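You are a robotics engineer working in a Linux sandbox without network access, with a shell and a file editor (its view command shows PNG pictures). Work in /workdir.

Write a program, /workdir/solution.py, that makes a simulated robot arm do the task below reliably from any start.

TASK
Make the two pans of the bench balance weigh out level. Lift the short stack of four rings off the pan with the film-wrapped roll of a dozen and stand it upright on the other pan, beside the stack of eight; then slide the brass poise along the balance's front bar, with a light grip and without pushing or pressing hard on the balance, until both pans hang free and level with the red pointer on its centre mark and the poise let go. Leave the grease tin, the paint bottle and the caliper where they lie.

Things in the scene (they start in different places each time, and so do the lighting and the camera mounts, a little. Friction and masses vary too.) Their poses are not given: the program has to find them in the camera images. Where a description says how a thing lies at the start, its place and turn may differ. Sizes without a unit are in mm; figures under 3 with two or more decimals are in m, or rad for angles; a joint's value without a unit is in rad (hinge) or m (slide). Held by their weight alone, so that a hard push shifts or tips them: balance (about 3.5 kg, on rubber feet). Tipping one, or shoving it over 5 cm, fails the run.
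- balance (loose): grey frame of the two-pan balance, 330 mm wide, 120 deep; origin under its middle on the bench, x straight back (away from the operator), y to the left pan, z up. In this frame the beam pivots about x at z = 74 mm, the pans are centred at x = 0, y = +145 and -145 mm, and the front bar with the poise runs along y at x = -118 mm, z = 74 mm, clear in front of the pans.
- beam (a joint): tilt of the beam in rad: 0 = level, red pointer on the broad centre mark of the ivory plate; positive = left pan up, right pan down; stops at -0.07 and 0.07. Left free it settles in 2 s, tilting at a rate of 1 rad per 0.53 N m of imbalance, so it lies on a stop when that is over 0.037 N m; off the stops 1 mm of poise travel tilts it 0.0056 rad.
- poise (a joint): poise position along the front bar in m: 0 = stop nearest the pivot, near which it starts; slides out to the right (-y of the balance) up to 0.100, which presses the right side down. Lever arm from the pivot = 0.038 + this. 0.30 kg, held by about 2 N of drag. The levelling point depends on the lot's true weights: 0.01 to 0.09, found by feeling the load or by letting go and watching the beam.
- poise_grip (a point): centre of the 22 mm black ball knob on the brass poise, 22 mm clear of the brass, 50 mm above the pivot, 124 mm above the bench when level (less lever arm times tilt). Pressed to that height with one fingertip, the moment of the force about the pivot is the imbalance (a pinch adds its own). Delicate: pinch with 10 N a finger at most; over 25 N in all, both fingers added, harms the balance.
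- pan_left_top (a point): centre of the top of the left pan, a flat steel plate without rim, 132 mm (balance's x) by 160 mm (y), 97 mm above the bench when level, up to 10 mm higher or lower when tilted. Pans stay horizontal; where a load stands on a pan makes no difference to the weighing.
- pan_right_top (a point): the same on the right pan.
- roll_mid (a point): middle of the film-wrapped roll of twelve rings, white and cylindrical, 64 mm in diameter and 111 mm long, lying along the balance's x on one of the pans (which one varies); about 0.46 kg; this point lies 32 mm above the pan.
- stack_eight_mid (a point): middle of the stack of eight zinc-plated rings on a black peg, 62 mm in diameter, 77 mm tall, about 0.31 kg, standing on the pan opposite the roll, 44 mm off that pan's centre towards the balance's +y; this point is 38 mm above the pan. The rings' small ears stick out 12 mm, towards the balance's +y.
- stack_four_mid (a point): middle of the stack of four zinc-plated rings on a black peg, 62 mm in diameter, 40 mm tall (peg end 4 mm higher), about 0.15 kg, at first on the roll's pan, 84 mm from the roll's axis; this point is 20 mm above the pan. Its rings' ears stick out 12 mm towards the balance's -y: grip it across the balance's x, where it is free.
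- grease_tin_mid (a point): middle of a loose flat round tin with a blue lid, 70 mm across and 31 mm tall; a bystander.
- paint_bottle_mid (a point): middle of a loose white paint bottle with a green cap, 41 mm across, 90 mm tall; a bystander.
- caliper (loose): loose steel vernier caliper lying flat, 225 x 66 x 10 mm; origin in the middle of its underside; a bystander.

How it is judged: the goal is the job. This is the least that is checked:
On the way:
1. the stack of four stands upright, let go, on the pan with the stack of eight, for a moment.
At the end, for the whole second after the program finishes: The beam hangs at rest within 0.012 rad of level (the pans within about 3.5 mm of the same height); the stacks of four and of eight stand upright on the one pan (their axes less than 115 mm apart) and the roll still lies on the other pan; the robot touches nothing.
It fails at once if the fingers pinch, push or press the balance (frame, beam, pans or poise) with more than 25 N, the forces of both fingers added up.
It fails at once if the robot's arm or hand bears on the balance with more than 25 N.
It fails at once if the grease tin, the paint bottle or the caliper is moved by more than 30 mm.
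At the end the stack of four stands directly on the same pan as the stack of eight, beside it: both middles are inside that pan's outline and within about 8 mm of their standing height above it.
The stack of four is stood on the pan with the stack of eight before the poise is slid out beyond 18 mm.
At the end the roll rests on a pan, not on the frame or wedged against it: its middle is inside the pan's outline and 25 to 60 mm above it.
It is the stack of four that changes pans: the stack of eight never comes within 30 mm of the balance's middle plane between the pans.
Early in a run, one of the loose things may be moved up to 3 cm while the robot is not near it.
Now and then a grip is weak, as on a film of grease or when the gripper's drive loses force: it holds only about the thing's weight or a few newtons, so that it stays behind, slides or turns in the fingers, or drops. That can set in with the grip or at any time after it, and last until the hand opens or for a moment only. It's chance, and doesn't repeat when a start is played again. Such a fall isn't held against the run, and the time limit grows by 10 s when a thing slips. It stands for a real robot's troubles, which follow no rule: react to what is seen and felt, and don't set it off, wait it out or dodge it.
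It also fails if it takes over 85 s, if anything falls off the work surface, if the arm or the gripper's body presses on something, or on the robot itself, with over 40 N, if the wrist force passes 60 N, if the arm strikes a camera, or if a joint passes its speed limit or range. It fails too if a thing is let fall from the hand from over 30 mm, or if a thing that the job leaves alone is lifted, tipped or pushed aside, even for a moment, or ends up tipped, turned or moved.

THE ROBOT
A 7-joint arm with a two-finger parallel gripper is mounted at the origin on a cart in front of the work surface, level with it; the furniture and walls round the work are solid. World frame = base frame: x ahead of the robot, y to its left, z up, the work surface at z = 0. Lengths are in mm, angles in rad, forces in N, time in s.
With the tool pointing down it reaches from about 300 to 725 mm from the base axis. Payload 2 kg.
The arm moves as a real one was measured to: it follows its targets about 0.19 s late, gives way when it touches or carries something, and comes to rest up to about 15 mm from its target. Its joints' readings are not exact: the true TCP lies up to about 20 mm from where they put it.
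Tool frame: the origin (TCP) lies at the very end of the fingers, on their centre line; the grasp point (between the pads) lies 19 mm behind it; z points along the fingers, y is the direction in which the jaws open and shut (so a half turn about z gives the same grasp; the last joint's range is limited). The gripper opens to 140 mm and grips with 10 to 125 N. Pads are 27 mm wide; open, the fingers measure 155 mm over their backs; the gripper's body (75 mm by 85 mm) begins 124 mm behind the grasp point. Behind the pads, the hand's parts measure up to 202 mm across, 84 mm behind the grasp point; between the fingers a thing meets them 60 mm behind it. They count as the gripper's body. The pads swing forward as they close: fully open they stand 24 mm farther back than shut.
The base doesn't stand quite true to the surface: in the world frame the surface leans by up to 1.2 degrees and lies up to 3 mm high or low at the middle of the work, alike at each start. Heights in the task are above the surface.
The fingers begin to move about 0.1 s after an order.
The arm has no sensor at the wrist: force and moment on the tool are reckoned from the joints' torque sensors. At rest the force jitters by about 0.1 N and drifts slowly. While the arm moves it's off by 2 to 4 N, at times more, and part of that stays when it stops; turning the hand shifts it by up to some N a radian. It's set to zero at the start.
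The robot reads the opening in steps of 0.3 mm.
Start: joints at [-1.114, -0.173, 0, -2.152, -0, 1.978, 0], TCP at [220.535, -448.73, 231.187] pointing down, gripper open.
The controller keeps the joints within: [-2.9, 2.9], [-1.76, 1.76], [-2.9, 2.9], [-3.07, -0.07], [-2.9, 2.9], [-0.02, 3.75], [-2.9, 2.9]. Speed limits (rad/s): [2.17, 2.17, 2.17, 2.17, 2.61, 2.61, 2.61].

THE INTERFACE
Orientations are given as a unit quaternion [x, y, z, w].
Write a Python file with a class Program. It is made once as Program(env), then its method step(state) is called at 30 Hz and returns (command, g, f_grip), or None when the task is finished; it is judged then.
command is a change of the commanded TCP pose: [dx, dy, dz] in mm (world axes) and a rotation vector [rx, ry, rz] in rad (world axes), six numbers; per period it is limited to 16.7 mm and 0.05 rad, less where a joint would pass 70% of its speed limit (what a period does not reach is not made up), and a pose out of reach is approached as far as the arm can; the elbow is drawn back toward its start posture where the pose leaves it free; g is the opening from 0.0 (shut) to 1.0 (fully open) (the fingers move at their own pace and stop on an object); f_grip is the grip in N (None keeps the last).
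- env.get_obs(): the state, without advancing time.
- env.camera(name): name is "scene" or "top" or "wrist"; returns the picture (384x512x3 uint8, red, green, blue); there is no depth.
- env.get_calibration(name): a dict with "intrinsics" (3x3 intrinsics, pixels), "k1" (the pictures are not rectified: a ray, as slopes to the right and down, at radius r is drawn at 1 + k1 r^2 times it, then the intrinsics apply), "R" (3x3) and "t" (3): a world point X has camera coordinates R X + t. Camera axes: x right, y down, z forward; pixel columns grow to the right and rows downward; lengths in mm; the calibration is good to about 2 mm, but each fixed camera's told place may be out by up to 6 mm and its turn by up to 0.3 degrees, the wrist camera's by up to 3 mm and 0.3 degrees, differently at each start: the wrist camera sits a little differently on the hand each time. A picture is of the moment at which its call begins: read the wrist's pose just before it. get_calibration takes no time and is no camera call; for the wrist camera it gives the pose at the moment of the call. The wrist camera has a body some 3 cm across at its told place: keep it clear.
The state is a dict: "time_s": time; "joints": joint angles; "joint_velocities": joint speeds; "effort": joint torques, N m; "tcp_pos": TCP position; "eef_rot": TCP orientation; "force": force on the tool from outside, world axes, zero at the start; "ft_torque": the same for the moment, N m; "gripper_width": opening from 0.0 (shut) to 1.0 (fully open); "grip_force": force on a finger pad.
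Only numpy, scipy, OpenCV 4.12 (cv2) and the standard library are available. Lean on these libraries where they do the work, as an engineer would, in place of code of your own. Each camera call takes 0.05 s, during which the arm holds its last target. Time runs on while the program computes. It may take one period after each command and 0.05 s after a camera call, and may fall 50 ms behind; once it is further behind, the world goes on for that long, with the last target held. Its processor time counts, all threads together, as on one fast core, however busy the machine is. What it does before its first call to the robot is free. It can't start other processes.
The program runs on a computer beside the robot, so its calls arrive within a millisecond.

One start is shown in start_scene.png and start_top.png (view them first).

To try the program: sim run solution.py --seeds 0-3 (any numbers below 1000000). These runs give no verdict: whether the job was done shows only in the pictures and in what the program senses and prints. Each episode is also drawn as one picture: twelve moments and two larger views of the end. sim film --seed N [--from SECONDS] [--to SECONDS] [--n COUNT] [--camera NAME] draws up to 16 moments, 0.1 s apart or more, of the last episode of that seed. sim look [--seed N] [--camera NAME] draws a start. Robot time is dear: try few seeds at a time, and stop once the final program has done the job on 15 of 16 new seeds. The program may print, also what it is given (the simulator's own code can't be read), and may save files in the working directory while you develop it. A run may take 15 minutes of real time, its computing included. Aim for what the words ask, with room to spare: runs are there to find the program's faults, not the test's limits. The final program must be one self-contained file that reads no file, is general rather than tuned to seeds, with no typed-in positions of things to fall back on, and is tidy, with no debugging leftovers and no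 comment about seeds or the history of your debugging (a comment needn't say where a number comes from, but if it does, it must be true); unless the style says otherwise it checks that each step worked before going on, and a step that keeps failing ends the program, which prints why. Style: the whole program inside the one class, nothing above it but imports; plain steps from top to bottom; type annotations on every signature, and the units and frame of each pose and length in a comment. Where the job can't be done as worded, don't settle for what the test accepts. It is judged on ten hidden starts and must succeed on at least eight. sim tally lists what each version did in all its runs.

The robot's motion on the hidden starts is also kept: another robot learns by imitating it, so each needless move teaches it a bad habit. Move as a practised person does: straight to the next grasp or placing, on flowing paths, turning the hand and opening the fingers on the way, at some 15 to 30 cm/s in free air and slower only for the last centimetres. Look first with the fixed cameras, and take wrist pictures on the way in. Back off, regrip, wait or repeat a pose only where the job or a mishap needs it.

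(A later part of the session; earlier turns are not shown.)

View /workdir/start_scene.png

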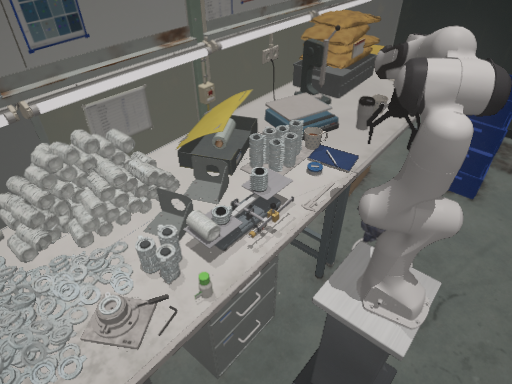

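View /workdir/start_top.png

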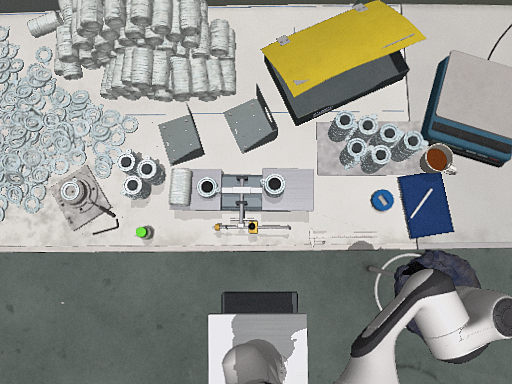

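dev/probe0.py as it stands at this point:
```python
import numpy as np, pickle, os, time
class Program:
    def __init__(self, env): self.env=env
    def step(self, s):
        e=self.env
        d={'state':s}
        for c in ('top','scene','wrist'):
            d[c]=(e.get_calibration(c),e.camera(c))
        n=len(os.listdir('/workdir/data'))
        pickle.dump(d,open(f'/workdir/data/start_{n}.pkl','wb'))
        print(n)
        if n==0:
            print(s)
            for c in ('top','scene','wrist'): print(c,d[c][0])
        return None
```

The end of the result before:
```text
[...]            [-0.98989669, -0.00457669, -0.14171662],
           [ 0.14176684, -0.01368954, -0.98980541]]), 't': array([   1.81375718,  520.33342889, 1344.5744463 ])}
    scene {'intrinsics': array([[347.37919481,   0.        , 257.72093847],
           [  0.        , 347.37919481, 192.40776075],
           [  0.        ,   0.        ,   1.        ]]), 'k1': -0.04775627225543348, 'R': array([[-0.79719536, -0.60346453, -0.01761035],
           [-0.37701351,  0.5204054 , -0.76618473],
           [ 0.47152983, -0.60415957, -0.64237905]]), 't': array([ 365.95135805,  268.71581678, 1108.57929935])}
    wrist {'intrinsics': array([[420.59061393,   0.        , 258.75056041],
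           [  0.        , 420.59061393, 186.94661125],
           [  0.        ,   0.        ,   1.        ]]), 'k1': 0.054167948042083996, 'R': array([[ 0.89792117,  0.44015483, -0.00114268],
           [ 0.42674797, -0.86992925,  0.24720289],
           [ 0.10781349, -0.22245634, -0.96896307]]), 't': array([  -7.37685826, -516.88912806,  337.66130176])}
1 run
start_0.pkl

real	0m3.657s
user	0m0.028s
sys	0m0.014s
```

```bash
cd /workdir; sim run dev/probe0.py --seeds 1-11 | grep -A0 seed; python3 -c "
import pickle,numpy as np,cv2
from scipy.spatial.transform import Rotation as R
np.set_printoptions(precision=3,suppress=True)
ims=[]
for n in range(12):
    d=pickle.load(open(f'data/start_{n}.pkl','rb'));s=d['state']
    c=d['wrist'][0];Rt=R.from_quat(s['eef_rot']).as_matrix()
    C=-c['R'].T@c['t']
    print(n,Rt.T@(C-s['tcp_pos']),(Rt.T@c['R'].T)[:,2],(Rt.T@c['R'].T)[:,0], -d['top'][0]['R'].T@d['top'][0]['t'],-d['scene'][0]['R'].T@d['scene'][0]['t'])
    ims.append(cv2.resize(d['top'][1][120:260,110:370,::-1],None,fx=2,fy=2,interpolation=cv2.INTER_CUBIC))
print(Rt)
cv2.imwrite('m.png',np.vstack([np.hstack(ims[i:i+3]) for i in (0,3,6,9)]))
"
```

View /workdir/m.png

```text
seed 1: ran (1.45 s)
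--
seed 2: ran (1.45 s)
--
seed 3: ran (1.45 s)
--
seed 4: ran (1.45 s)
--
seed 5: ran (1.45 s)
--
seed 6: ran (1.45 s)
--
seed 7: ran (1.45 s)
--
seed 8: ran (1.45 s)
--
seed 9: ran (1.45 s)
--
seed 10: ran (1.45 s)
--
seed 11: ran (1.45 s)
0 [ -82.03    -7.464 -224.328] [0.249 0.001 0.969] [ 0.001 -1.     0.001] [ 324.456   22.602 1404.581] [-129.684  750.756  924.459]
1 [ -82.037   -7.466 -224.332] [0.248 0.001 0.969] [ 0.001 -1.     0.001] [ 310.358    4.684 1429.103] [-134.4    750.561  933.026]
2 [ -82.034   -7.467 -224.331] [0.248 0.001 0.969] [ 0.001 -1.     0.001] [ 325.638    4.197 1424.116] [-124.872  762.288  937.204]
3 [ -82.033   -7.469 -224.335] [0.248 0.001 0.969] [ 0.001 -1.     0.001] [ 324.258   11.857 1400.227] [-113.528  769.173  927.   ]
4 [ -82.035   -7.465 -224.328] [0.248 0.001 0.969] [ 0.001 -1.     0.001] [ 326.468   10.023 1396.86 ] [-118.452  773.237  948.578]
5 [ -82.029   -7.471 -224.335] [0.249 0.001 0.969] [ 0.001 -1.     0.001] [ 300.709   10.572 1426.711] [-122.788  778.43   925.43 ]
6 [ -82.033   -7.475 -224.328] [0.248 0.001 0.969] [ 0.001 -1.     0.001] [ 308.483   -8.14  1427.883] [-112.108  778.936  949.572]
7 [ -82.027   -7.472 -224.338] [0.249 0.001 0.969] [ 0.001 -1.     0.001] [ 325.598   20.742 1396.847] [-143.596  757.387  921.249]
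8 [ -82.038   -7.48  -224.326] [0.248 0.001 0.969] [ 0.001 -1.     0.001] [ 299.63    16.925 1418.482] [-144.675  770.461  944.286]
9 [ -82.03    -7.473 -224.34 ] [0.248 0.001 0.969] [ 0.001 -1.     0.001] [ 301.798    8.745 1398.062] [-142.504  774.747  945.011]
10 [ -82.036   -7.468 -224.335] [0.249 0.001 0.969] [ 0.001 -1.     0.001] [ 313.298    6.895 1430.59 ] [-142.841  771.896  923.002]
11 [ -82.039   -7.459 -224.322] [0.248 0.001 0.969] [ 0.001 -1.     0.001] [ 298.327    5.748 1424.001] [-133.149  782.937  924.62 ]
[[ 0.441 -0.897 -0.001]
 [-0.897 -0.441  0.001]
 [-0.001  0.    -1.   ]]
```

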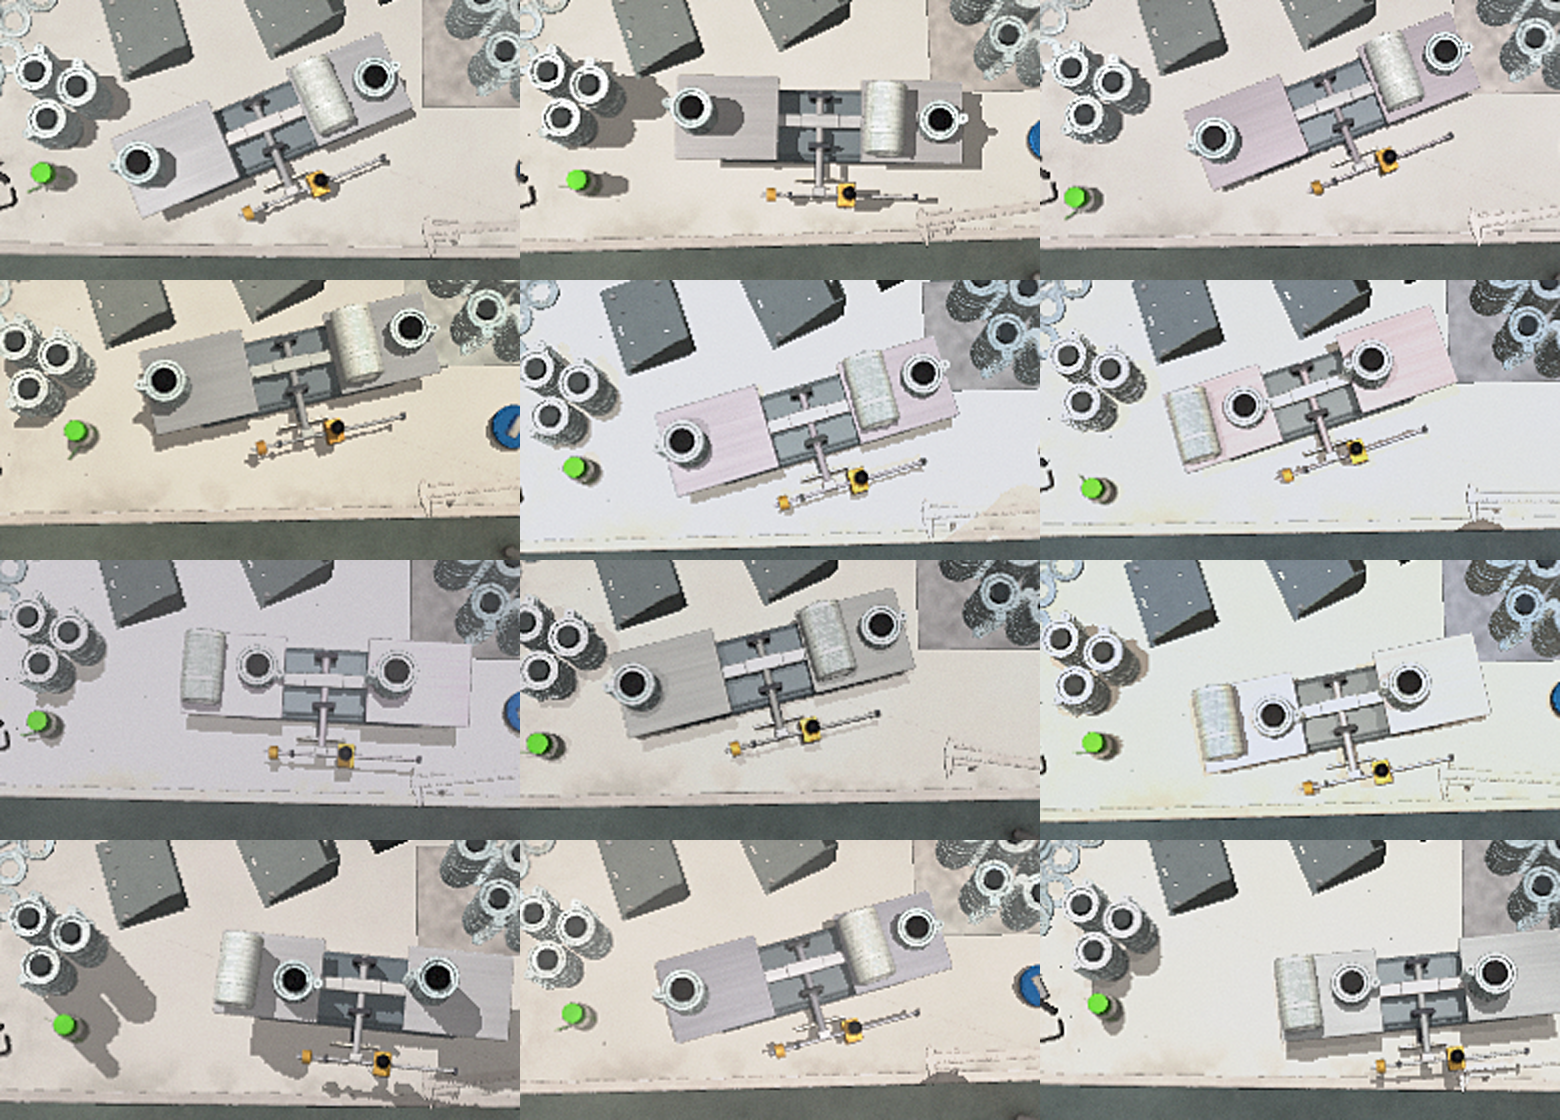

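```bash
cd /workdir; cat > dev/top.py <<'E'
import pickle,numpy as np,cv2
np.set_printoptions(precision=1,suppress=True,linewidth=160)
def rays(c,px):
    n=cv2.undistortPoints(np.asarray(px,float).reshape(-1,1,2),c['intrinsics'],np.array([c['k1'],0,0,0])).reshape(-1,2)
    return -c['R'].T@c['t'],np.c_[n,np.ones(len(n))]@c['R']
def onplane(c,px,z):
    o,d=rays(c,px);return o+d*((z-o[2])/d[:,2])[:,None]
def proj(c,X):
    p=np.asarray(X,float).reshape(-1,3)@c['R'].T+c['t'];n=p[:,:2]/p[:,2:]
    n=n*(1+c['k1']*(n**2).sum(1,keepdims=True));return n@c['intrinsics'][:2,:2].T+c['intrinsics'][:2,2]
if __name__=='__main__':
  for n in range(12):
    d=pickle.load(open(f'data/start_{n}.pkl','rb'));c,im=d['top']
    hsv=cv2.cvtColor(im,cv2.COLOR_RGB2HSV)
    m=cv2.inRange(hsv,(10,110,110),(30,255,255))
    k,l,st,ce=cv2.connectedComponentsWithStats(m)
    print(n,'brass',[(int(st[i,4]),onplane(c,ce[i],85)[0,:2].round(),np.median(hsv[l==i],0)) for i in range(1,k) if 8<st[i,4]<300 and ce[i,1]>150])
    v=hsv[...,2]
    k,l,st,ce=cv2.connectedComponentsWithStats((v<90).astype(np.uint8),connectivity=4)
    print('   dark',[(int(st[i,4]),onplane(c,ce[i],150)[0,:2].round(),int(np.median(v[l==i]))) for i in range(1,k) if 20<st[i,4]<200 and ce[i,1]>140 and 150<ce[i,0]<360 and abs(st[i,2]-st[i,3])<3])
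E
python3 dev/top.py | sed 's/array//g'
```

```text
0 brass [(20, ([ 645., -567.]), ([ 11. , 195.5, 110. ])), (63, ([464., -27.]), ([ 20., 154., 231.])), (29, ([421.,  77.]), ([ 19., 160., 206.]))]
   dark [(108, ([ 620., -112.]), 27), (32, ([581.,  56.]), 74), (119, ([491., 237.]), 44), (41, ([465., -32.]), 29), (23, ([139., 294.]), 85)]
1 brass [(60, ([428., -51.]), ([ 21., 156., 243.])), (25, ([436.,  64.]), ([ 18., 165., 220.]))]
   dark [(128, ([569.,  29.]), 71), (58, ([566., -31.]), 71), (112, ([564., 179.]), 35), (108, ([ 535., -195.]), 20), (33, ([428., -55.]), 25)]
2 brass [(9, ([ 618., -609.]), ([ 11., 205., 111.])), (52, ([480., -86.]), ([ 19. , 158.5, 227. ])), (27, ([440.,  21.]), ([ 19., 164., 174.]))]
   dark [(107, ([ 640., -175.]), 40), (114, ([512., 174.]), 53), (38, ([480., -88.]), 28), (25, ([134., 281.]), 84)]
3 brass [(51, ([480., -70.]), ([ 18., 163., 196.])), (26, ([459.,  41.]), ([ 17. , 170.5, 183.5]))]
   dark [(112, ([ 627., -184.]), 27), (28, ([ 613., -255.]), 82), (71, ([605.,   5.]), 74), (119, ([554., 181.]), 22), (36, ([479., -72.]), 22)]
4 brass [(54, ([440., -77.]), ([ 24., 152., 217.])), (28, ([412.,  35.]), ([ 19. , 166.5, 212. ]))]
   dark [(77, ([ 650., -306.]), 65), (105, ([ 593., -178.]), 30), (115, ([502., 179.]), 37), (37, ([441., -80.]), 27), (32, ([ 260., -256.]), 88), (31, ([135., 288.]), 83), (25, ([ 45., 220.]), 87)]
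5 brass [(281, ([ 634., -578.]), ([ 11., 214., 126.])), (30, ([466., -46.]), ([ 27.5, 146.5, 228.5])), (27, ([439.,  66.]), ([ 20., 164., 221.]))]
   dark [(75, ([ 655., -307.]), 66), (112, ([606., -66.]), 40), (29, ([573., -48.]), 74), (99, ([539., 127.]), 42), (34, ([470., -39.]), 28), (28, ([126., 289.]), 84)]
6 brass [(24, ([430.,  15.]), ([ 18.5, 143.5, 169. ])), (46, ([425., -99.]), ([ 22. , 133.5, 178. ]))]
   dark [(76, ([ 660., -310.]), 70), (100, ([554.,  42.]), 73), (110, ([ 551., -168.]), 71), (39, ([425., -92.]), 59), (49, ([242., 222.]), 87)]
7 brass [(43, ([458., -21.]), ([ 23., 143., 211.])), (25, ([438.,  92.]), ([ 20., 165., 202.]))]
   dark [(109, ([ 613., -127.]), 31), (36, ([ 588., -108.]), 68), (124, ([528., 238.]), 33), (78, ([507., 212.]), 72), (40, ([463., -23.]), 24), (25, ([ 297., -137.]), 88), (39, ([277., 158.]), 88), (40, ([274., 111.]), 88), (21, ([249., 134.]), 88), (37, ([ 209., -202.]), 87), (24, ([ 211., -244.]), 86), (32, ([197., 149.]), 87), (22, ([149., 210.]), 87)]
8 brass [(277, ([ 636., -581.]), ([ 11., 213., 125.])), (16, ([426., -83.]), ([ 26., 146., 227.])), (34, ([404., -90.]), ([ 26., 137., 214.])), (27, ([391.,  27.]), ([ 19., 174., 214.]))]
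   dark [(77, ([ 657., -310.]), 68), (21, ([ 614., -262.]), 80), (116, ([ 541., -128.]), 41), (105, ([496.,  76.]), 50), (34, ([410., -81.]), 23), (26, ([124., 291.]), 84)]
9 brass [(30, ([417., -23.]), ([ 19. , 163. , 184.5])), (59, ([ 405., -137.]), ([ 19., 161., 189.]))]
   dark [(78, ([ 651., -308.]), 64), (59, ([542., -55.]), 79), (127, ([ 529., -213.]), 17), (115, ([522.,  -2.]), 18), (35, ([ 405., -132.]), 22), (24, ([121., 285.]), 84)]
10 brass [(55, ([435., -82.]), ([ 20., 141., 231.])), (25, ([409.,  31.]), ([ 18., 152., 218.]))]
   dark [(100, ([ 586., -183.]), 48), (110, ([499., 173.]), 66), (35, ([435., -83.]), 58)]
11 brass [(269, ([ 640., -580.]), ([ 11., 210., 116.])), (51, ([ 404., -179.]), ([ 20., 158., 169.])), (26, ([392., -62.]), ([ 19., 166., 195.]))]
   dark [(95, ([ 633., -270.]), 77), (81, ([605., 334.]), 72), (119, ([ 529., -230.]), 46), (103, ([512., -16.]), 55), (40, ([ 502., -202.]), 77), (74, ([ 448., -106.]), 69), (38, ([ 402., -172.]), 25), (30, ([129., 288.]), 83)]
```

```bash
cd /workdir; cat > dev/probe1.py <<'E'
import numpy as np, pickle
from scipy.spatial.transform import Rotation as R
class Program:
    def __init__(self, env):
        self.env=env; self.gen=self.run(); self.log=[]; self.pics=[]; self.g=1.0
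    def step(self,s):
        self.s=s
        try: c=next(self.gen)
        except StopIteration:
            pickle.dump((self.log,self.pics),open('/workdir/data/p1.pkl','wb')); return None
        self.log.append((s,self.p.copy(),self.r.as_quat()))
        return c,self.g,10
    def rot(self,yaw,pitch=0): return R.from_euler('z',yaw,degrees=True)*R.from_euler('y',-pitch,degrees=True)*R.from_euler('x',np.pi)
    def move(self,p,r,T,hold=0.6):
        p0,r0=self.p.copy(),self.r; rv=(r*r0.inv()).as_rotvec(); n=int(T*30)
        for i in range(1,n+1):
            u=i/n;u=u**3*(10-15*u+6*u*u)
            pn=p0+(np.array(p)-p0)*u; rn=R.from_rotvec(rv*u)*r0
            c=np.r_[pn-self.p,(rn*self.r.inv()).as_rotvec()]; self.p,self.r=pn,rn
            yield c
        for i in range(int(hold*30)): yield np.zeros(6)
    def pic(self,names=('wrist',)):
        for n in names: self.pics.append((n,self.env.get_obs(),self.env.get_calibration(n),self.env.camera(n)))
    def run(self):
        self.p=self.s['tcp_pos'].copy(); self.r=R.from_quat(self.s['eef_rot'])
        self.pic(('top','scene'))
        y=22;self.g=0.7
        yield from self.move([624,-114,260],self.rot(y-90),2.5); self.pic()
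        yield from self.move([624,-114,165],self.rot(y-90),1); self.pic()
        yield from self.move([560,30,260],self.rot(y-90),1.3); self.pic()
        yield from self.move([516,154,240],self.rot(y-90),1.2); self.pic()
        self.g=0.35
        yield from self.move([467,-33,220],self.rot(y-90),1.5); self.pic()
        yield from self.move([467,-33,165],self.rot(y-90),0.8); self.pic()
        yield from self.move([467,-33,165],self.rot(y),2); self.pic(('wrist','top','scene'))
        yield from self.move([467,-33,165],self.rot(y,20),1); self.pic()
        for k in range(3):
            yield from self.move(self.p+[0.75,-1.85,0],self.r,0.3)
        for k in range(3):
            yield from self.move(self.p-[0.75,-1.85,0],self.r,0.3)
        yield from self.move([497,-107,165],self.rot(y,20),1); self.pic()
E
sim run dev/probe1.py --seeds 0; python3 -c "
import pickle,numpy as np,cv2
log,pics=pickle.load(open('data/p1.pkl','rb'))
w=[p[3][...,::-1] for p in pics if p[0]=='wrist']
cv2.imwrite('m.png',np.vstack([np.hstack(w[i:i+3]) for i in (0,3,6)]))
"
```

View /workdir/m.png

```text
seed 0: ran (25.05 s)
  peaks (forces smoothed over 0.04 s; joint_speed as a share of its limit): {'wrist_N': 1.28, 'joint_speed': 0.55}
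seed 0 drawn, picture: /workdir/pics/film_13_0.png
1 run
```

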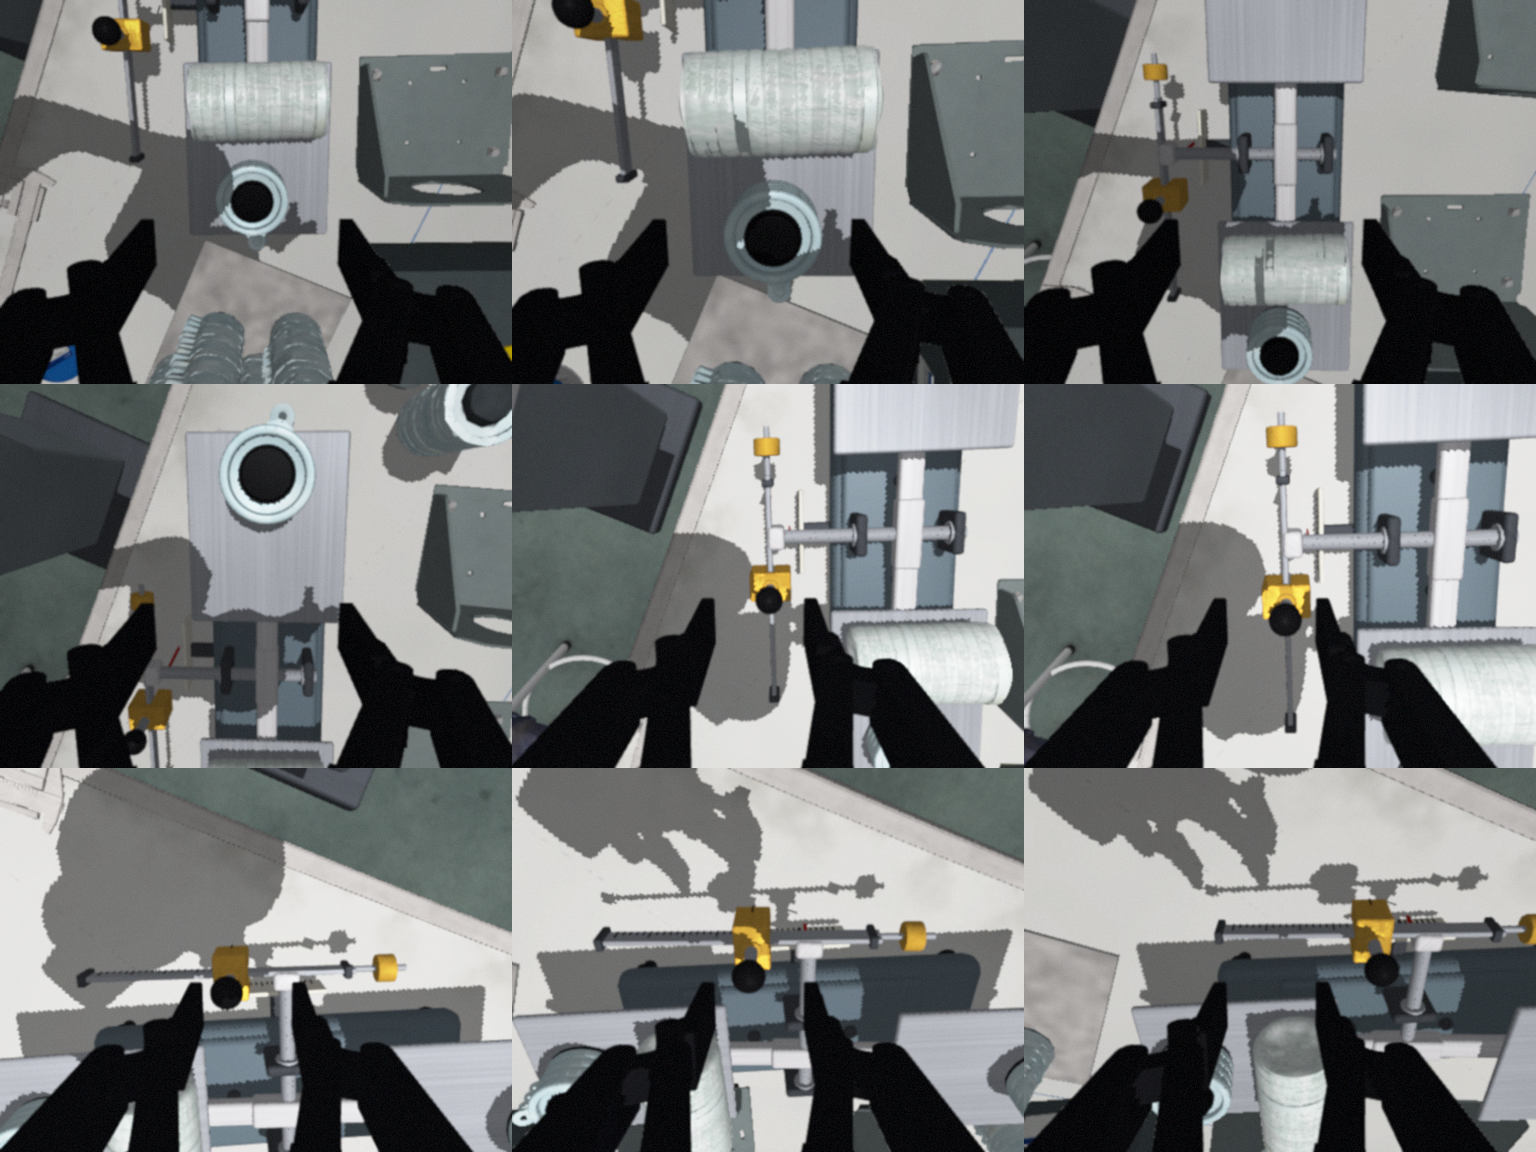

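```bash
cd /workdir; python3 -c "
import pickle,numpy as np,cv2
from scipy.spatial.transform import Rotation as R
np.set_printoptions(precision=2,suppress=True,linewidth=170)
log,pics=pickle.load(open('data/p1.pkl','rb'))
for i,(s,p,q) in enumerate(log):
    if i%8==0 or 490<i<680 and i%3==0: print(round(s['time_s'],2),p,s['tcp_pos']-p,(R.from_quat(s['eef_rot'])*R.from_quat(q).inv()).as_rotvec()*57.3,s['force'],round(s['gripper_width'],3))
for p in pics: print(p[0],p[1]['time_s'],p[1]['joints'])
w=[p[3][...,::-1] for p in pics if p[0]=='wrist']
z=lambda im,x,y:cv2.resize(im[y:y+128,x:x+200],None,fx=4,fy=4,interpolation=cv2.INTER_CUBIC)
sc=[p[3][...,::-1] for p in pics if p[0]=='scene']
cv2.imwrite('m.png',np.vstack([np.hstack([z(w[7],200,110),z(w[6],190,140)]),np.hstack([z(w[3],80,240),z(w[2],80,70)]),np.hstack([z(sc[0],150,140),z(sc[1],150,140)])]))
"
```

View /workdir/m.png

```text
0.0 [ 220.16 -447.93  230.51] [-0.01 -0.01 -0.  ] [0. 0. 0.] [0. 0. 0.] 1.001
0.37 [ 225.93 -443.16  230.93] [-5.8  -4.77 -0.45] [0.   0.   0.06] [-0.05 -0.28 -0.29] 0.722
0.63 [ 252.64 -421.07  232.88] [-26.55 -23.42  -2.86] [0.01 0.12 0.55] [-1.13 -1.15 -0.38] 0.701
0.9 [ 304.91 -377.85  236.7 ] [-44.95 -45.02  -7.24] [-0.08  0.44  1.03] [-1.11 -0.58 -0.66] 0.701
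1.17 [ 377.08 -318.18  241.97] [-55.62 -58.3   -8.23] [-0.52  0.14  1.41] [-1.12 -0.85 -0.27] 0.701
1.43 [ 457.21 -251.92  247.82] [-64.71 -57.33  -9.5 ] [-1.12 -0.11  1.6 ] [-0.94  0.45 -0.9 ] 0.701
1.7 [ 531.11 -190.81  253.22] [-62.85 -46.64  -5.02] [-1.27 -0.92  1.47] [-1.39  0.06 -0.72] 0.701
1.97 [ 586.34 -145.14  257.25] [-49.2  -30.69  -4.12] [-0.48 -1.28  1.22] [ 0.38  1.37 -0.97] 0.701
2.23 [ 616.24 -120.42  259.43] [-28.79 -14.6   -4.38] [-0.08 -1.07  0.97] [-1.35  0.9  -1.19] 0.701
2.5 [ 623.93 -114.06  259.99] [-8.9   0.32 -4.55] [ 0.33 -0.86  0.73] [-0.34  0.22 -1.71] 0.701
2.77 [ 624. -114.  260.] [-1.78  1.59 -4.19] [ 0.36 -0.71  0.51] [-0.18  0.23 -1.36] 0.701
3.03 [ 624. -114.  260.] [-1.44 -1.22 -3.52] [-0.02 -0.63  0.31] [ 0.29  0.52 -1.29] 0.701
3.35 [ 624.   -114.    258.17] [-1.25 -2.66 -2.1 ] [-0.42 -0.54  0.23] [ 0.45  0.48 -0.98] 0.701
3.62 [ 624.   -114.    229.84] [-1.8  -3.84 23.92] [-0.63 -0.28  0.15] [ 0.09  0.23 -0.3 ] 0.701
3.88 [ 624.   -114.    184.94] [-4.62 -3.72 39.65] [-0.5   0.74  0.17] [-0.04 -0.35  0.43] 0.701
4.15 [ 624.   -114.    165.25] [-4.96 -3.06 12.37] [-0.26  1.18  0.24] [ 0.    1.17 -0.79] 0.701
4.42 [ 624. -114.  165.] [-5.98 -3.67 -2.99] [-0.38  1.33  0.23] [-0.15  0.52 -1.38] 0.701
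4.68 [ 624. -114.  165.] [-5.2  -3.97 -3.22] [-0.53  1.25  0.16] [-0.29  0.3  -0.79] 0.701
5.0 [ 623.41 -112.68  165.87] [-4.53 -5.3  -4.47] [-0.57  1.26 -0.01] [-0.39  0.34 -0.98] 0.701
5.27 [612.9  -89.03 181.47] [  6.76 -25.65 -19.34] [-0.48  1.18  0.09] [-0.47 -1.3  -1.41] 0.701
5.53 [590.46 -38.54 214.78] [ 29.04 -49.16 -36.11] [-0.41  0.15  0.63] [ 0.65 -1.87 -2.16] 0.701
5.8 [568.97   9.82 246.68] [ 30.56 -42.54 -30.03] [-0.51 -0.17  0.8 ] [-0.34  0.63 -1.38] 0.701
6.07 [560.26  29.42 259.62] [ 16.07 -16.11  -9.31] [-0.74 -0.48  0.9 ] [-0.25  1.6  -0.76] 0.701
6.33 [560.  30. 260.] [ 7.4  -4.39 -0.98] [-0.88 -0.55  0.82] [ 0.53  0.54 -1.46] 0.701
6.6 [560.  30. 260.] [ 5.65 -6.1  -3.21] [-0.89 -0.29  0.64] [ 0.46  0.5  -0.9 ] 0.701
6.92 [559.78  30.63 259.9 ] [ 5.82 -6.74 -3.19] [-0.89 -0.28  0.63] [ 0.21  0.94 -0.86] 0.701
7.18 [552.5   51.14 256.59] [ 12.53 -24.67  -0.45] [-0.84 -0.21  0.66] [ 0.27  0.16 -0.48] 0.701
7.45 [535.71  98.45 248.96] [ 20.14 -46.49   1.8 ] [-0.67  0.49  0.6 ] [ 1.18 -2.31 -1.78] 0.701
7.72 [520.55 141.16 242.07] [ 13.93 -38.05   2.22] [-0.83  1.3   0.77] [ 0.72  0.65 -1.47] 0.701
7.98 [516.01 153.97 240.  ] [  2.55 -12.23  -1.22] [-1.09  1.26  0.89] [-0.13  0.39 -0.63] 0.701
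8.25 [516. 154. 240.] [-1.03 -5.14 -3.1 ] [-1.15  1.24  0.79] [ 0.39  0.09 -0.2 ] 0.701
8.52 [516. 154. 240.] [-0.52 -6.7  -3.11] [-1.12  1.23  0.61] [ 0.18  0.25 -0.11] 0.701
8.83 [515.43 151.84 239.77] [-0.07 -4.04 -2.81] [-1.08  1.23  0.65] [ 0.19  0.35 -0.28] 0.658
9.1 [508.71 126.19 237.03] [ 5.85 17.46 -1.01] [-1.08  1.3   0.25] [-0.33  1.02 -0.46] 0.349
9.37 [494.55  72.15 231.25] [13.68 42.57  1.15] [-1.13  1.5  -0.53] [ 1.16  2.23 -0.86] 0.349
9.63 [478.95  12.6  224.88] [15.15 46.02  2.47] [-0.72  1.72 -0.78] [-0.39  0.65 -0.75] 0.349
9.9 [469.07 -25.1  220.85] [ 8.13 27.46  1.21] [ 0.15  1.7  -1.1 ] [-0.3  -0.47  0.59] 0.349
10.17 [467. -33. 220.] [-0.33  5.86 -1.42] [ 0.47  1.54 -1.1 ] [ 0.37  0.65 -0.18] 0.349
10.43 [467. -33. 220.] [-2.26  2.85 -2.33] [ 0.51  1.45 -0.94] [ 0.58  0.68 -0.17] 0.349
10.7 [467. -33. 220.] [-2.19  2.84 -2.43] [ 0.51  1.44 -0.89] [ 0.59  0.64 -0.06] 0.349
11.02 [467.   -33.   214.31] [-2.18  2.29  3.24] [ 0.5   1.43 -0.88] [ 0.53  0.72 -0.15] 0.349
11.28 [467.   -33.   184.06] [-2.17  1.95 25.67] [ 0.44  1.09 -0.87] [-0.65 -0.05  0.08] 0.349
11.55 [467.   -33.   165.28] [-4.96  1.84 15.88] [ 0.35  0.92 -0.85] [-0.29  0.85 -0.68] 0.349
11.82 [467. -33. 165.] [-6.2   1.45 -1.09] [ 0.26  1.24 -0.82] [ 0.5   0.34 -0.72] 0.349
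12.08 [467. -33. 165.] [-5.58  1.13 -1.1 ] [ 0.2   1.14 -0.81] [ 0.59  0.29 -0.29] 0.349
12.4 [467. -33. 165.] [-5.55  0.89 -1.07] [ 0.15  1.14 -1.04] [ 0.44  0.5  -0.37] 0.349
12.67 [467. -33. 165.] [-5.54  0.81 -1.06] [ 0.08  1.14 -5.11] [ 0.51  0.59 -0.6 ] 0.349
12.93 [467. -33. 165.] [-5.46  0.81 -1.03] [  0.01   1.13 -12.28] [-0.08  0.27 -0.  ] 0.349
13.2 [467. -33. 165.] [-5.2   0.75 -0.98] [ -0.04   1.09 -18.11] [-1.79  0.41  0.34] 0.349
13.47 [467. -33. 165.] [-4.84  0.29 -0.97] [  0.15   1.06 -19.66] [-5.52  0.41 -0.13] 0.349
13.73 [467. -33. 165.] [-4.5   1.06 -1.08] [  0.37   1.03 -16.11] [-4.14 -1.48 -0.75] 0.349
14.0 [467. -33. 165.] [-4.39  1.48 -1.19] [ 0.51  1.   -9.2 ] [-6.33 -1.26  0.35] 0.349
14.27 [467. -33. 165.] [-4.4   1.59 -1.22] [ 0.59  0.97 -2.94] [-7.   -2.37  0.16] 0.349
14.53 [467. -33. 165.] [-4.39  1.59 -1.22] [ 0.6   0.96 -1.22] [-6.68 -2.97  0.2 ] 0.349
14.8 [467. -33. 165.] [-4.39  1.58 -1.22] [ 0.6   0.96 -1.01] [-6.75 -3.06 -0.08] 0.349
15.22 [467. -33. 165.] [-4.28  1.78 -1.2 ] [ 0.17  2.02 -0.91] [-6.9  -3.21 -0.01] 0.349
15.48 [467. -33. 165.] [ 2.5  -0.8  -2.81] [-2.6   7.14 -0.58] [-7.05 -2.86 -0.35] 0.349
15.75 [467. -33. 165.] [ 7.63 -2.46 -5.27] [-3.19  8.3  -0.39] [-4.54 -2.3  -1.09] 0.349
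16.02 [467. -33. 165.] [ 1.37 -5.11 -4.35] [-1.18  3.57 -0.42] [-5.92 -2.06 -1.77] 0.349
16.28 [467. -33. 165.] [-4.01 -2.99 -3.59] [-0.38  1.63 -0.35] [-5.69 -2.21 -1.71] 0.349
16.55 [467. -33. 165.] [-3.61 -2.26 -3.2 ] [-0.2   1.45 -0.32] [-5.45 -2.34 -1.76] 0.349
16.87 [467.59 -34.46 165.  ] [-4.04 -0.15 -3.07] [-0.04  1.4  -0.27] [-5.6  -2.39 -2.  ] 0.349
17.0 [467.75 -34.85 165.  ] [-4.06  0.5  -2.97] [ 0.02  1.36 -0.22] [-5.55 -2.76 -2.05] 0.349
17.1 [467.75 -34.85 165.  ] [-3.98  0.52 -2.9 ] [ 0.07  1.33 -0.19] [-5.52 -2.54 -1.85] 0.349
17.13 [467.75 -34.85 165.  ] [-3.97  0.47 -2.88] [ 0.08  1.33 -0.19] [-5.63 -2.61 -1.76] 0.349
17.2 [467.75 -34.85 165.  ] [-3.95  0.31 -2.85] [ 0.1   1.31 -0.19] [-5.64 -2.6  -1.91] 0.349
17.3 [467.75 -34.85 165.  ] [-3.93  0.05 -2.8 ] [ 0.14  1.29 -0.19] [-5.68 -2.63 -1.97] 0.349
17.4 [467.75 -34.85 165.  ] [-3.91 -0.17 -2.76] [ 0.17  1.27 -0.2 ] [-5.72 -2.8  -2.  ] 0.349
17.5 [467.75 -34.85 165.  ] [-3.87 -0.24 -2.69] [ 0.19  1.25 -0.2 ] [-5.82 -3.04 -2.13] 0.349
17.6 [467.76 -34.87 165.  ] [-3.83 -0.18 -2.62] [ 0.19  1.24 -0.2 ] [-5.91 -3.03 -2.41] 0.349
17.67 [467.91 -35.24 165.  ] [-3.94  0.22 -2.56] [ 0.19  1.23 -0.2 ] [-5.98 -3.1  -2.38] 0.349
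17.7 [468.05 -35.58 165.  ] [-4.06  0.58 -2.54] [ 0.2   1.22 -0.2 ] [-5.98 -2.93 -2.36] 0.349
17.8 [468.44 -36.56 165.  ] [-4.4   1.52 -2.46] [ 0.19  1.21 -0.2 ] [-6.07 -2.66 -2.32] 0.349
17.9 [468.5 -36.7 165. ] [-4.47  1.25 -2.42] [ 0.2   1.19 -0.19] [-5.98 -2.53 -2.56] 0.349
17.93 [468.5 -36.7 165. ] [-4.47  1.01 -2.41] [ 0.2   1.18 -0.19] [-5.81 -2.62 -2.31] 0.349
18.0 [468.5 -36.7 165. ] [-4.48  0.53 -2.36] [ 0.21  1.16 -0.2 ] [-5.78 -2.59 -2.03] 0.349
18.1 [468.5 -36.7 165. ] [-4.47  0.04 -2.31] [ 0.21  1.14 -0.21] [-5.58 -2.55 -1.94] 0.349
18.2 [468.5 -36.7 165. ] [-4.43 -0.08 -2.24] [ 0.21  1.12 -0.21] [-5.6  -2.44 -2.11] 0.349
18.3 [468.5 -36.7 165. ] [-4.37 -0.01 -2.16] [ 0.21  1.11 -0.21] [-5.42 -2.58 -2.07] 0.349
18.4 [468.5 -36.7 165. ] [-4.33  0.09 -2.11] [ 0.21  1.1  -0.21] [-5.5  -2.72 -2.1 ] 0.349
18.47 [468.5 -36.7 165. ] [-4.3   0.11 -2.07] [ 0.21  1.09 -0.21] [-5.49 -2.8  -2.06] 0.349
18.5 [468.51 -36.72 165.  ] [-4.3   0.16 -2.05] [ 0.21  1.08 -0.21] [-5.55 -2.82 -1.95] 0.349
18.6 [468.8  -37.43 165.  ] [-4.55  0.86 -1.99] [ 0.21  1.07 -0.21] [-5.55 -2.8  -1.9 ] 0.349
18.7 [469.19 -38.41 165.  ] [-4.91  1.75 -1.94] [ 0.21  1.06 -0.21] [-5.51 -2.7  -2.1 ] 0.349
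18.73 [469.24 -38.53 165.  ] [-4.96  1.78 -1.93] [ 0.21  1.05 -0.21] [-5.64 -2.53 -2.11] 0.349
18.8 [469.25 -38.55 165.  ] [-4.96  1.46 -1.88] [ 0.21  1.04 -0.2 ] [-5.66 -2.53 -2.17] 0.349
18.9 [469.25 -38.55 165.  ] [-4.99  0.75 -1.86] [ 0.22  1.01 -0.21] [-5.24 -2.88 -2.2 ] 0.349
19.0 [469.25 -38.55 165.  ] [-5.01  0.27 -1.82] [ 0.22  0.99 -0.22] [-5.29 -3.09 -2.14] 0.349
19.1 [469.25 -38.55 165.  ] [-4.98  0.15 -1.77] [ 0.22  0.98 -0.22] [-5.01 -2.97 -2.14] 0.349
19.2 [469.25 -38.55 165.  ] [-4.93  0.21 -1.71] [ 0.22  0.97 -0.22] [-5.16 -2.88 -2.13] 0.349
19.27 [469.25 -38.55 165.  ] [-4.9   0.28 -1.68] [ 0.22  0.97 -0.22] [-5.11 -2.85 -2.19] 0.349
19.3 [469.25 -38.55 165.  ] [-4.89  0.3  -1.67] [ 0.22  0.96 -0.22] [-5.21 -2.86 -2.17] 0.349
19.4 [469.24 -38.53 165.  ] [-4.86  0.33 -1.63] [ 0.22  0.96 -0.22] [-5.32 -3.02 -2.3 ] 0.349
19.5 [468.95 -37.82 165.  ] [-4.52 -0.39 -1.57] [ 0.22  0.94 -0.22] [-5.21 -2.91 -2.28] 0.349
19.53 [468.8  -37.43 165.  ] [-4.36 -0.77 -1.56] [ 0.22  0.94 -0.22] [-5.16 -2.89 -2.29] 0.349
19.6 [468.56 -36.84 165.  ] [-4.1  -1.31 -1.53] [ 0.22  0.94 -0.22] [-5.07 -2.88 -2.23] 0.349
19.7 [468.5 -36.7 165. ] [-3.97 -1.06 -1.47] [ 0.21  0.93 -0.2 ] [-5.16 -3.05 -2.01] 0.349
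19.8 [468.5 -36.7 165. ] [-3.88 -0.39 -1.42] [ 0.19  0.93 -0.16] [-5.1  -2.96 -1.89] 0.349
19.9 [468.5 -36.7 165. ] [-3.8   0.05 -1.36] [ 0.18  0.93 -0.13] [-5.27 -3.1  -1.93] 0.349
20.0 [468.5 -36.7 165. ] [-3.78  0.16 -1.33] [ 0.18  0.93 -0.14] [-5.2  -3.12 -1.85] 0.349
20.07 [468.5 -36.7 165. ] [-3.77  0.12 -1.32] [ 0.18  0.92 -0.16] [-5.16 -3.08 -1.86] 0.349
20.1 [468.5 -36.7 165. ] [-3.77  0.09 -1.3 ] [ 0.18  0.92 -0.17] [-5.24 -3.05 -1.83] 0.349
20.2 [468.5 -36.7 165. ] [-3.76  0.03 -1.29] [ 0.19  0.92 -0.2 ] [-5.12 -3.05 -1.84] 0.349
20.3 [468.49 -36.68 165.  ] [-3.73 -0.01 -1.26] [ 0.19  0.92 -0.22] [-5.24 -3.06 -1.8 ] 0.349
20.33 [468.44 -36.56 165.  ] [-3.67 -0.14 -1.25] [ 0.19  0.92 -0.22] [-5.19 -3.03 -1.84] 0.349
20.4 [468.2  -35.97 165.  ] [-3.41 -0.73 -1.22] [ 0.19  0.91 -0.23] [-5.23 -3.14 -1.91] 0.349
20.5 [467.81 -34.99 165.  ] [-3.   -1.64 -1.2 ] [ 0.19  0.91 -0.23] [-5.02 -3.21 -1.98] 0.349
20.6 [467.75 -34.85 165.  ] [-2.88 -1.35 -1.16] [ 0.18  0.91 -0.2 ] [-4.93 -3.19 -1.87] 0.349
20.7 [467.75 -34.85 165.  ] [-2.81 -0.67 -1.12] [ 0.16  0.9  -0.15] [-4.83 -3.11 -2.09] 0.349
20.8 [467.75 -34.85 165.  ] [-2.81 -0.23 -1.15] [ 0.16  0.91 -0.11] [-4.87 -3.1  -1.84] 0.349
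20.87 [467.75 -34.85 165.  ] [-2.81 -0.14 -1.16] [ 0.16  0.91 -0.11] [-4.92 -3.16 -1.82] 0.349
20.9 [467.75 -34.85 165.  ] [-2.81 -0.13 -1.16] [ 0.16  0.91 -0.12] [-4.96 -3.19 -1.81] 0.349
21.0 [467.75 -34.85 165.  ] [-2.82 -0.2  -1.16] [ 0.16  0.91 -0.14] [-5.02 -3.18 -1.73] 0.349
21.1 [467.75 -34.85 165.  ] [-2.81 -0.26 -1.15] [ 0.16  0.91 -0.16] [-5.04 -3.12 -1.65] 0.349
21.13 [467.75 -34.85 165.  ] [-2.81 -0.27 -1.15] [ 0.16  0.91 -0.17] [-5.   -3.17 -1.78] 0.349
21.2 [467.74 -34.83 165.  ] [-2.81 -0.31 -1.16] [ 0.16  0.91 -0.18] [-5.04 -3.07 -1.7 ] 0.349
21.3 [467.45 -34.12 165.  ] [-2.5  -1.01 -1.13] [ 0.16  0.91 -0.19] [-5.03 -3.01 -1.72] 0.349
21.4 [467.06 -33.14 165.  ] [-2.11 -1.9  -1.14] [ 0.16  0.91 -0.2 ] [-4.96 -3.08 -1.51] 0.349
21.5 [467. -33. 165.] [-2.19 -1.57 -1.31] [ 0.16  0.93 -0.16] [-4.93 -2.92 -1.77] 0.349
21.6 [467. -33. 165.] [-2.37 -0.84 -1.56] [ 0.15  0.96 -0.1 ] [-4.7  -3.03 -2.01] 0.349
21.67 [467. -33. 165.] [-2.48 -0.49 -1.71] [ 0.14  0.98 -0.07] [-4.73 -2.9  -2.32] 0.349
21.7 [467. -33. 165.] [-2.51 -0.38 -1.74] [ 0.14  0.98 -0.06] [-4.85 -2.98 -2.22] 0.349
21.8 [467. -33. 165.] [-2.54 -0.29 -1.79] [ 0.14  0.99 -0.06] [-4.68 -2.85 -2.15] 0.349
21.9 [467. -33. 165.] [-2.54 -0.35 -1.77] [ 0.14  0.98 -0.07] [-4.75 -2.87 -2.06] 0.349
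21.93 [467. -33. 165.] [-2.56 -0.38 -1.79] [ 0.14  0.99 -0.08] [-4.73 -2.88 -1.97] 0.349
22.0 [467. -33. 165.] [-2.54 -0.42 -1.78] [ 0.14  0.99 -0.09] [-4.84 -2.83 -2.02] 0.349
22.1 [467.01 -33.03 165.  ] [-2.55 -0.43 -1.77] [ 0.14  0.98 -0.11] [-4.84 -2.81 -1.99] 0.349
22.2 [467.58 -34.42 165.  ] [-3.11  0.98 -1.76] [ 0.14  0.98 -0.11] [-4.75 -2.81 -2.07] 0.349
22.3 [469.6  -39.42 165.  ] [-5.14  5.88 -1.76] [ 0.15  0.98 -0.13] [-4.76 -2.62 -2.05] 0.349
22.4 [473.3  -48.53 165.  ] [-8.89 14.15 -1.74] [ 0.13  0.97 -0.16] [-4.81 -1.9  -1.93] 0.349
22.47 [476.52 -56.49 165.  ] [-12.21  20.56  -1.73] [ 0.08  0.94 -0.14] [-4.78 -1.52 -1.96] 0.349
22.5 [478.29 -60.86 165.  ] [-14.06  23.71  -1.74] [ 0.04  0.91 -0.13] [-4.73 -1.27 -1.99] 0.349
22.6 [483.87 -74.61 165.  ] [-19.05  31.16  -1.54] [-0.03  0.77 -0.11] [-5.65 -1.25 -2.19] 0.349
22.7 [489.15 -87.64 165.  ] [-21.33  33.59  -0.62] [-0.03  0.53 -0.15] [-5.3  -1.87 -3.02] 0.349
22.73 [490.7  -91.47 165.  ] [-21.4   33.12  -0.26] [-0.03  0.43 -0.18] [-5.33 -2.08 -2.93] 0.349
22.8 [493.34 -97.98 165.  ] [-20.55  30.4    0.37] [-0.03  0.26 -0.26] [-5.06 -0.87 -1.98] 0.349
22.9 [ 495.94 -104.37  165.  ] [-17.42  22.78   0.7 ] [-0.07  0.06 -0.38] [-5.41 -1.47 -1.28] 0.349
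23.0 [ 496.92 -106.8   165.  ] [-13.08  13.19   0.17] [-0.15 -0.01 -0.48] [-5.6  -3.99 -0.54] 0.349
23.1 [ 497. -107.  165.] [-9.02  5.21 -0.94] [-0.25  0.03 -0.53] [-5.38 -4.27 -1.11] 0.349
23.2 [ 497. -107.  165.] [-6.35  1.39 -2.11] [-0.32  0.13 -0.52] [-6.32 -3.03 -1.79] 0.349
23.27 [ 497. -107.  165.] [-5.36  0.61 -2.7 ] [-0.33  0.19 -0.49] [-6.32 -2.81 -1.68] 0.349
23.53 [ 497. -107.  165.] [-4.42  0.38 -2.86] [-0.25  0.16 -0.45] [-6.4  -2.45 -1.52] 0.349
top 0.0 [-1.11 -0.17  0.   -2.15 -0.    1.98  0.  ]
scene 0.05 [-1.11 -0.17  0.   -2.15 -0.    1.98 -0.  ]
wrist 3.2 [-0.44  0.23  0.29 -1.61 -0.07  1.84  1.04]
wrist 4.85 [-0.32  0.29  0.16 -1.75 -0.06  2.01  1.04]
wrist 6.8 [-0.1   0.01  0.16 -1.88 -0.02  1.89  1.23]
wrist 8.65 [ 0.11 -0.04  0.17 -1.98 -0.01  1.92  1.46]
wrist 10.8 [ 0.01 -0.24 -0.08 -2.25 -0.01  1.99  1.14]
wrist 12.25 [-0.01 -0.21 -0.06 -2.36 -0.01  2.13  1.14]
wrist 14.9 [ 0.04 -0.21 -0.11 -2.36 -0.02  2.14 -0.43]
top 14.95 [ 0.04 -0.21 -0.11 -2.36 -0.02  2.14 -0.43]
scene 15.0 [ 0.04 -0.21 -0.11 -2.36 -0.02  2.14 -0.43]
wrist 16.65 [ 0.02 -0.46 -0.18 -2.72  0.15  2.53 -0.65]
wrist 23.7 [-0.09 -0.33 -0.22 -2.59  0.25  2.53 -0.88]
```

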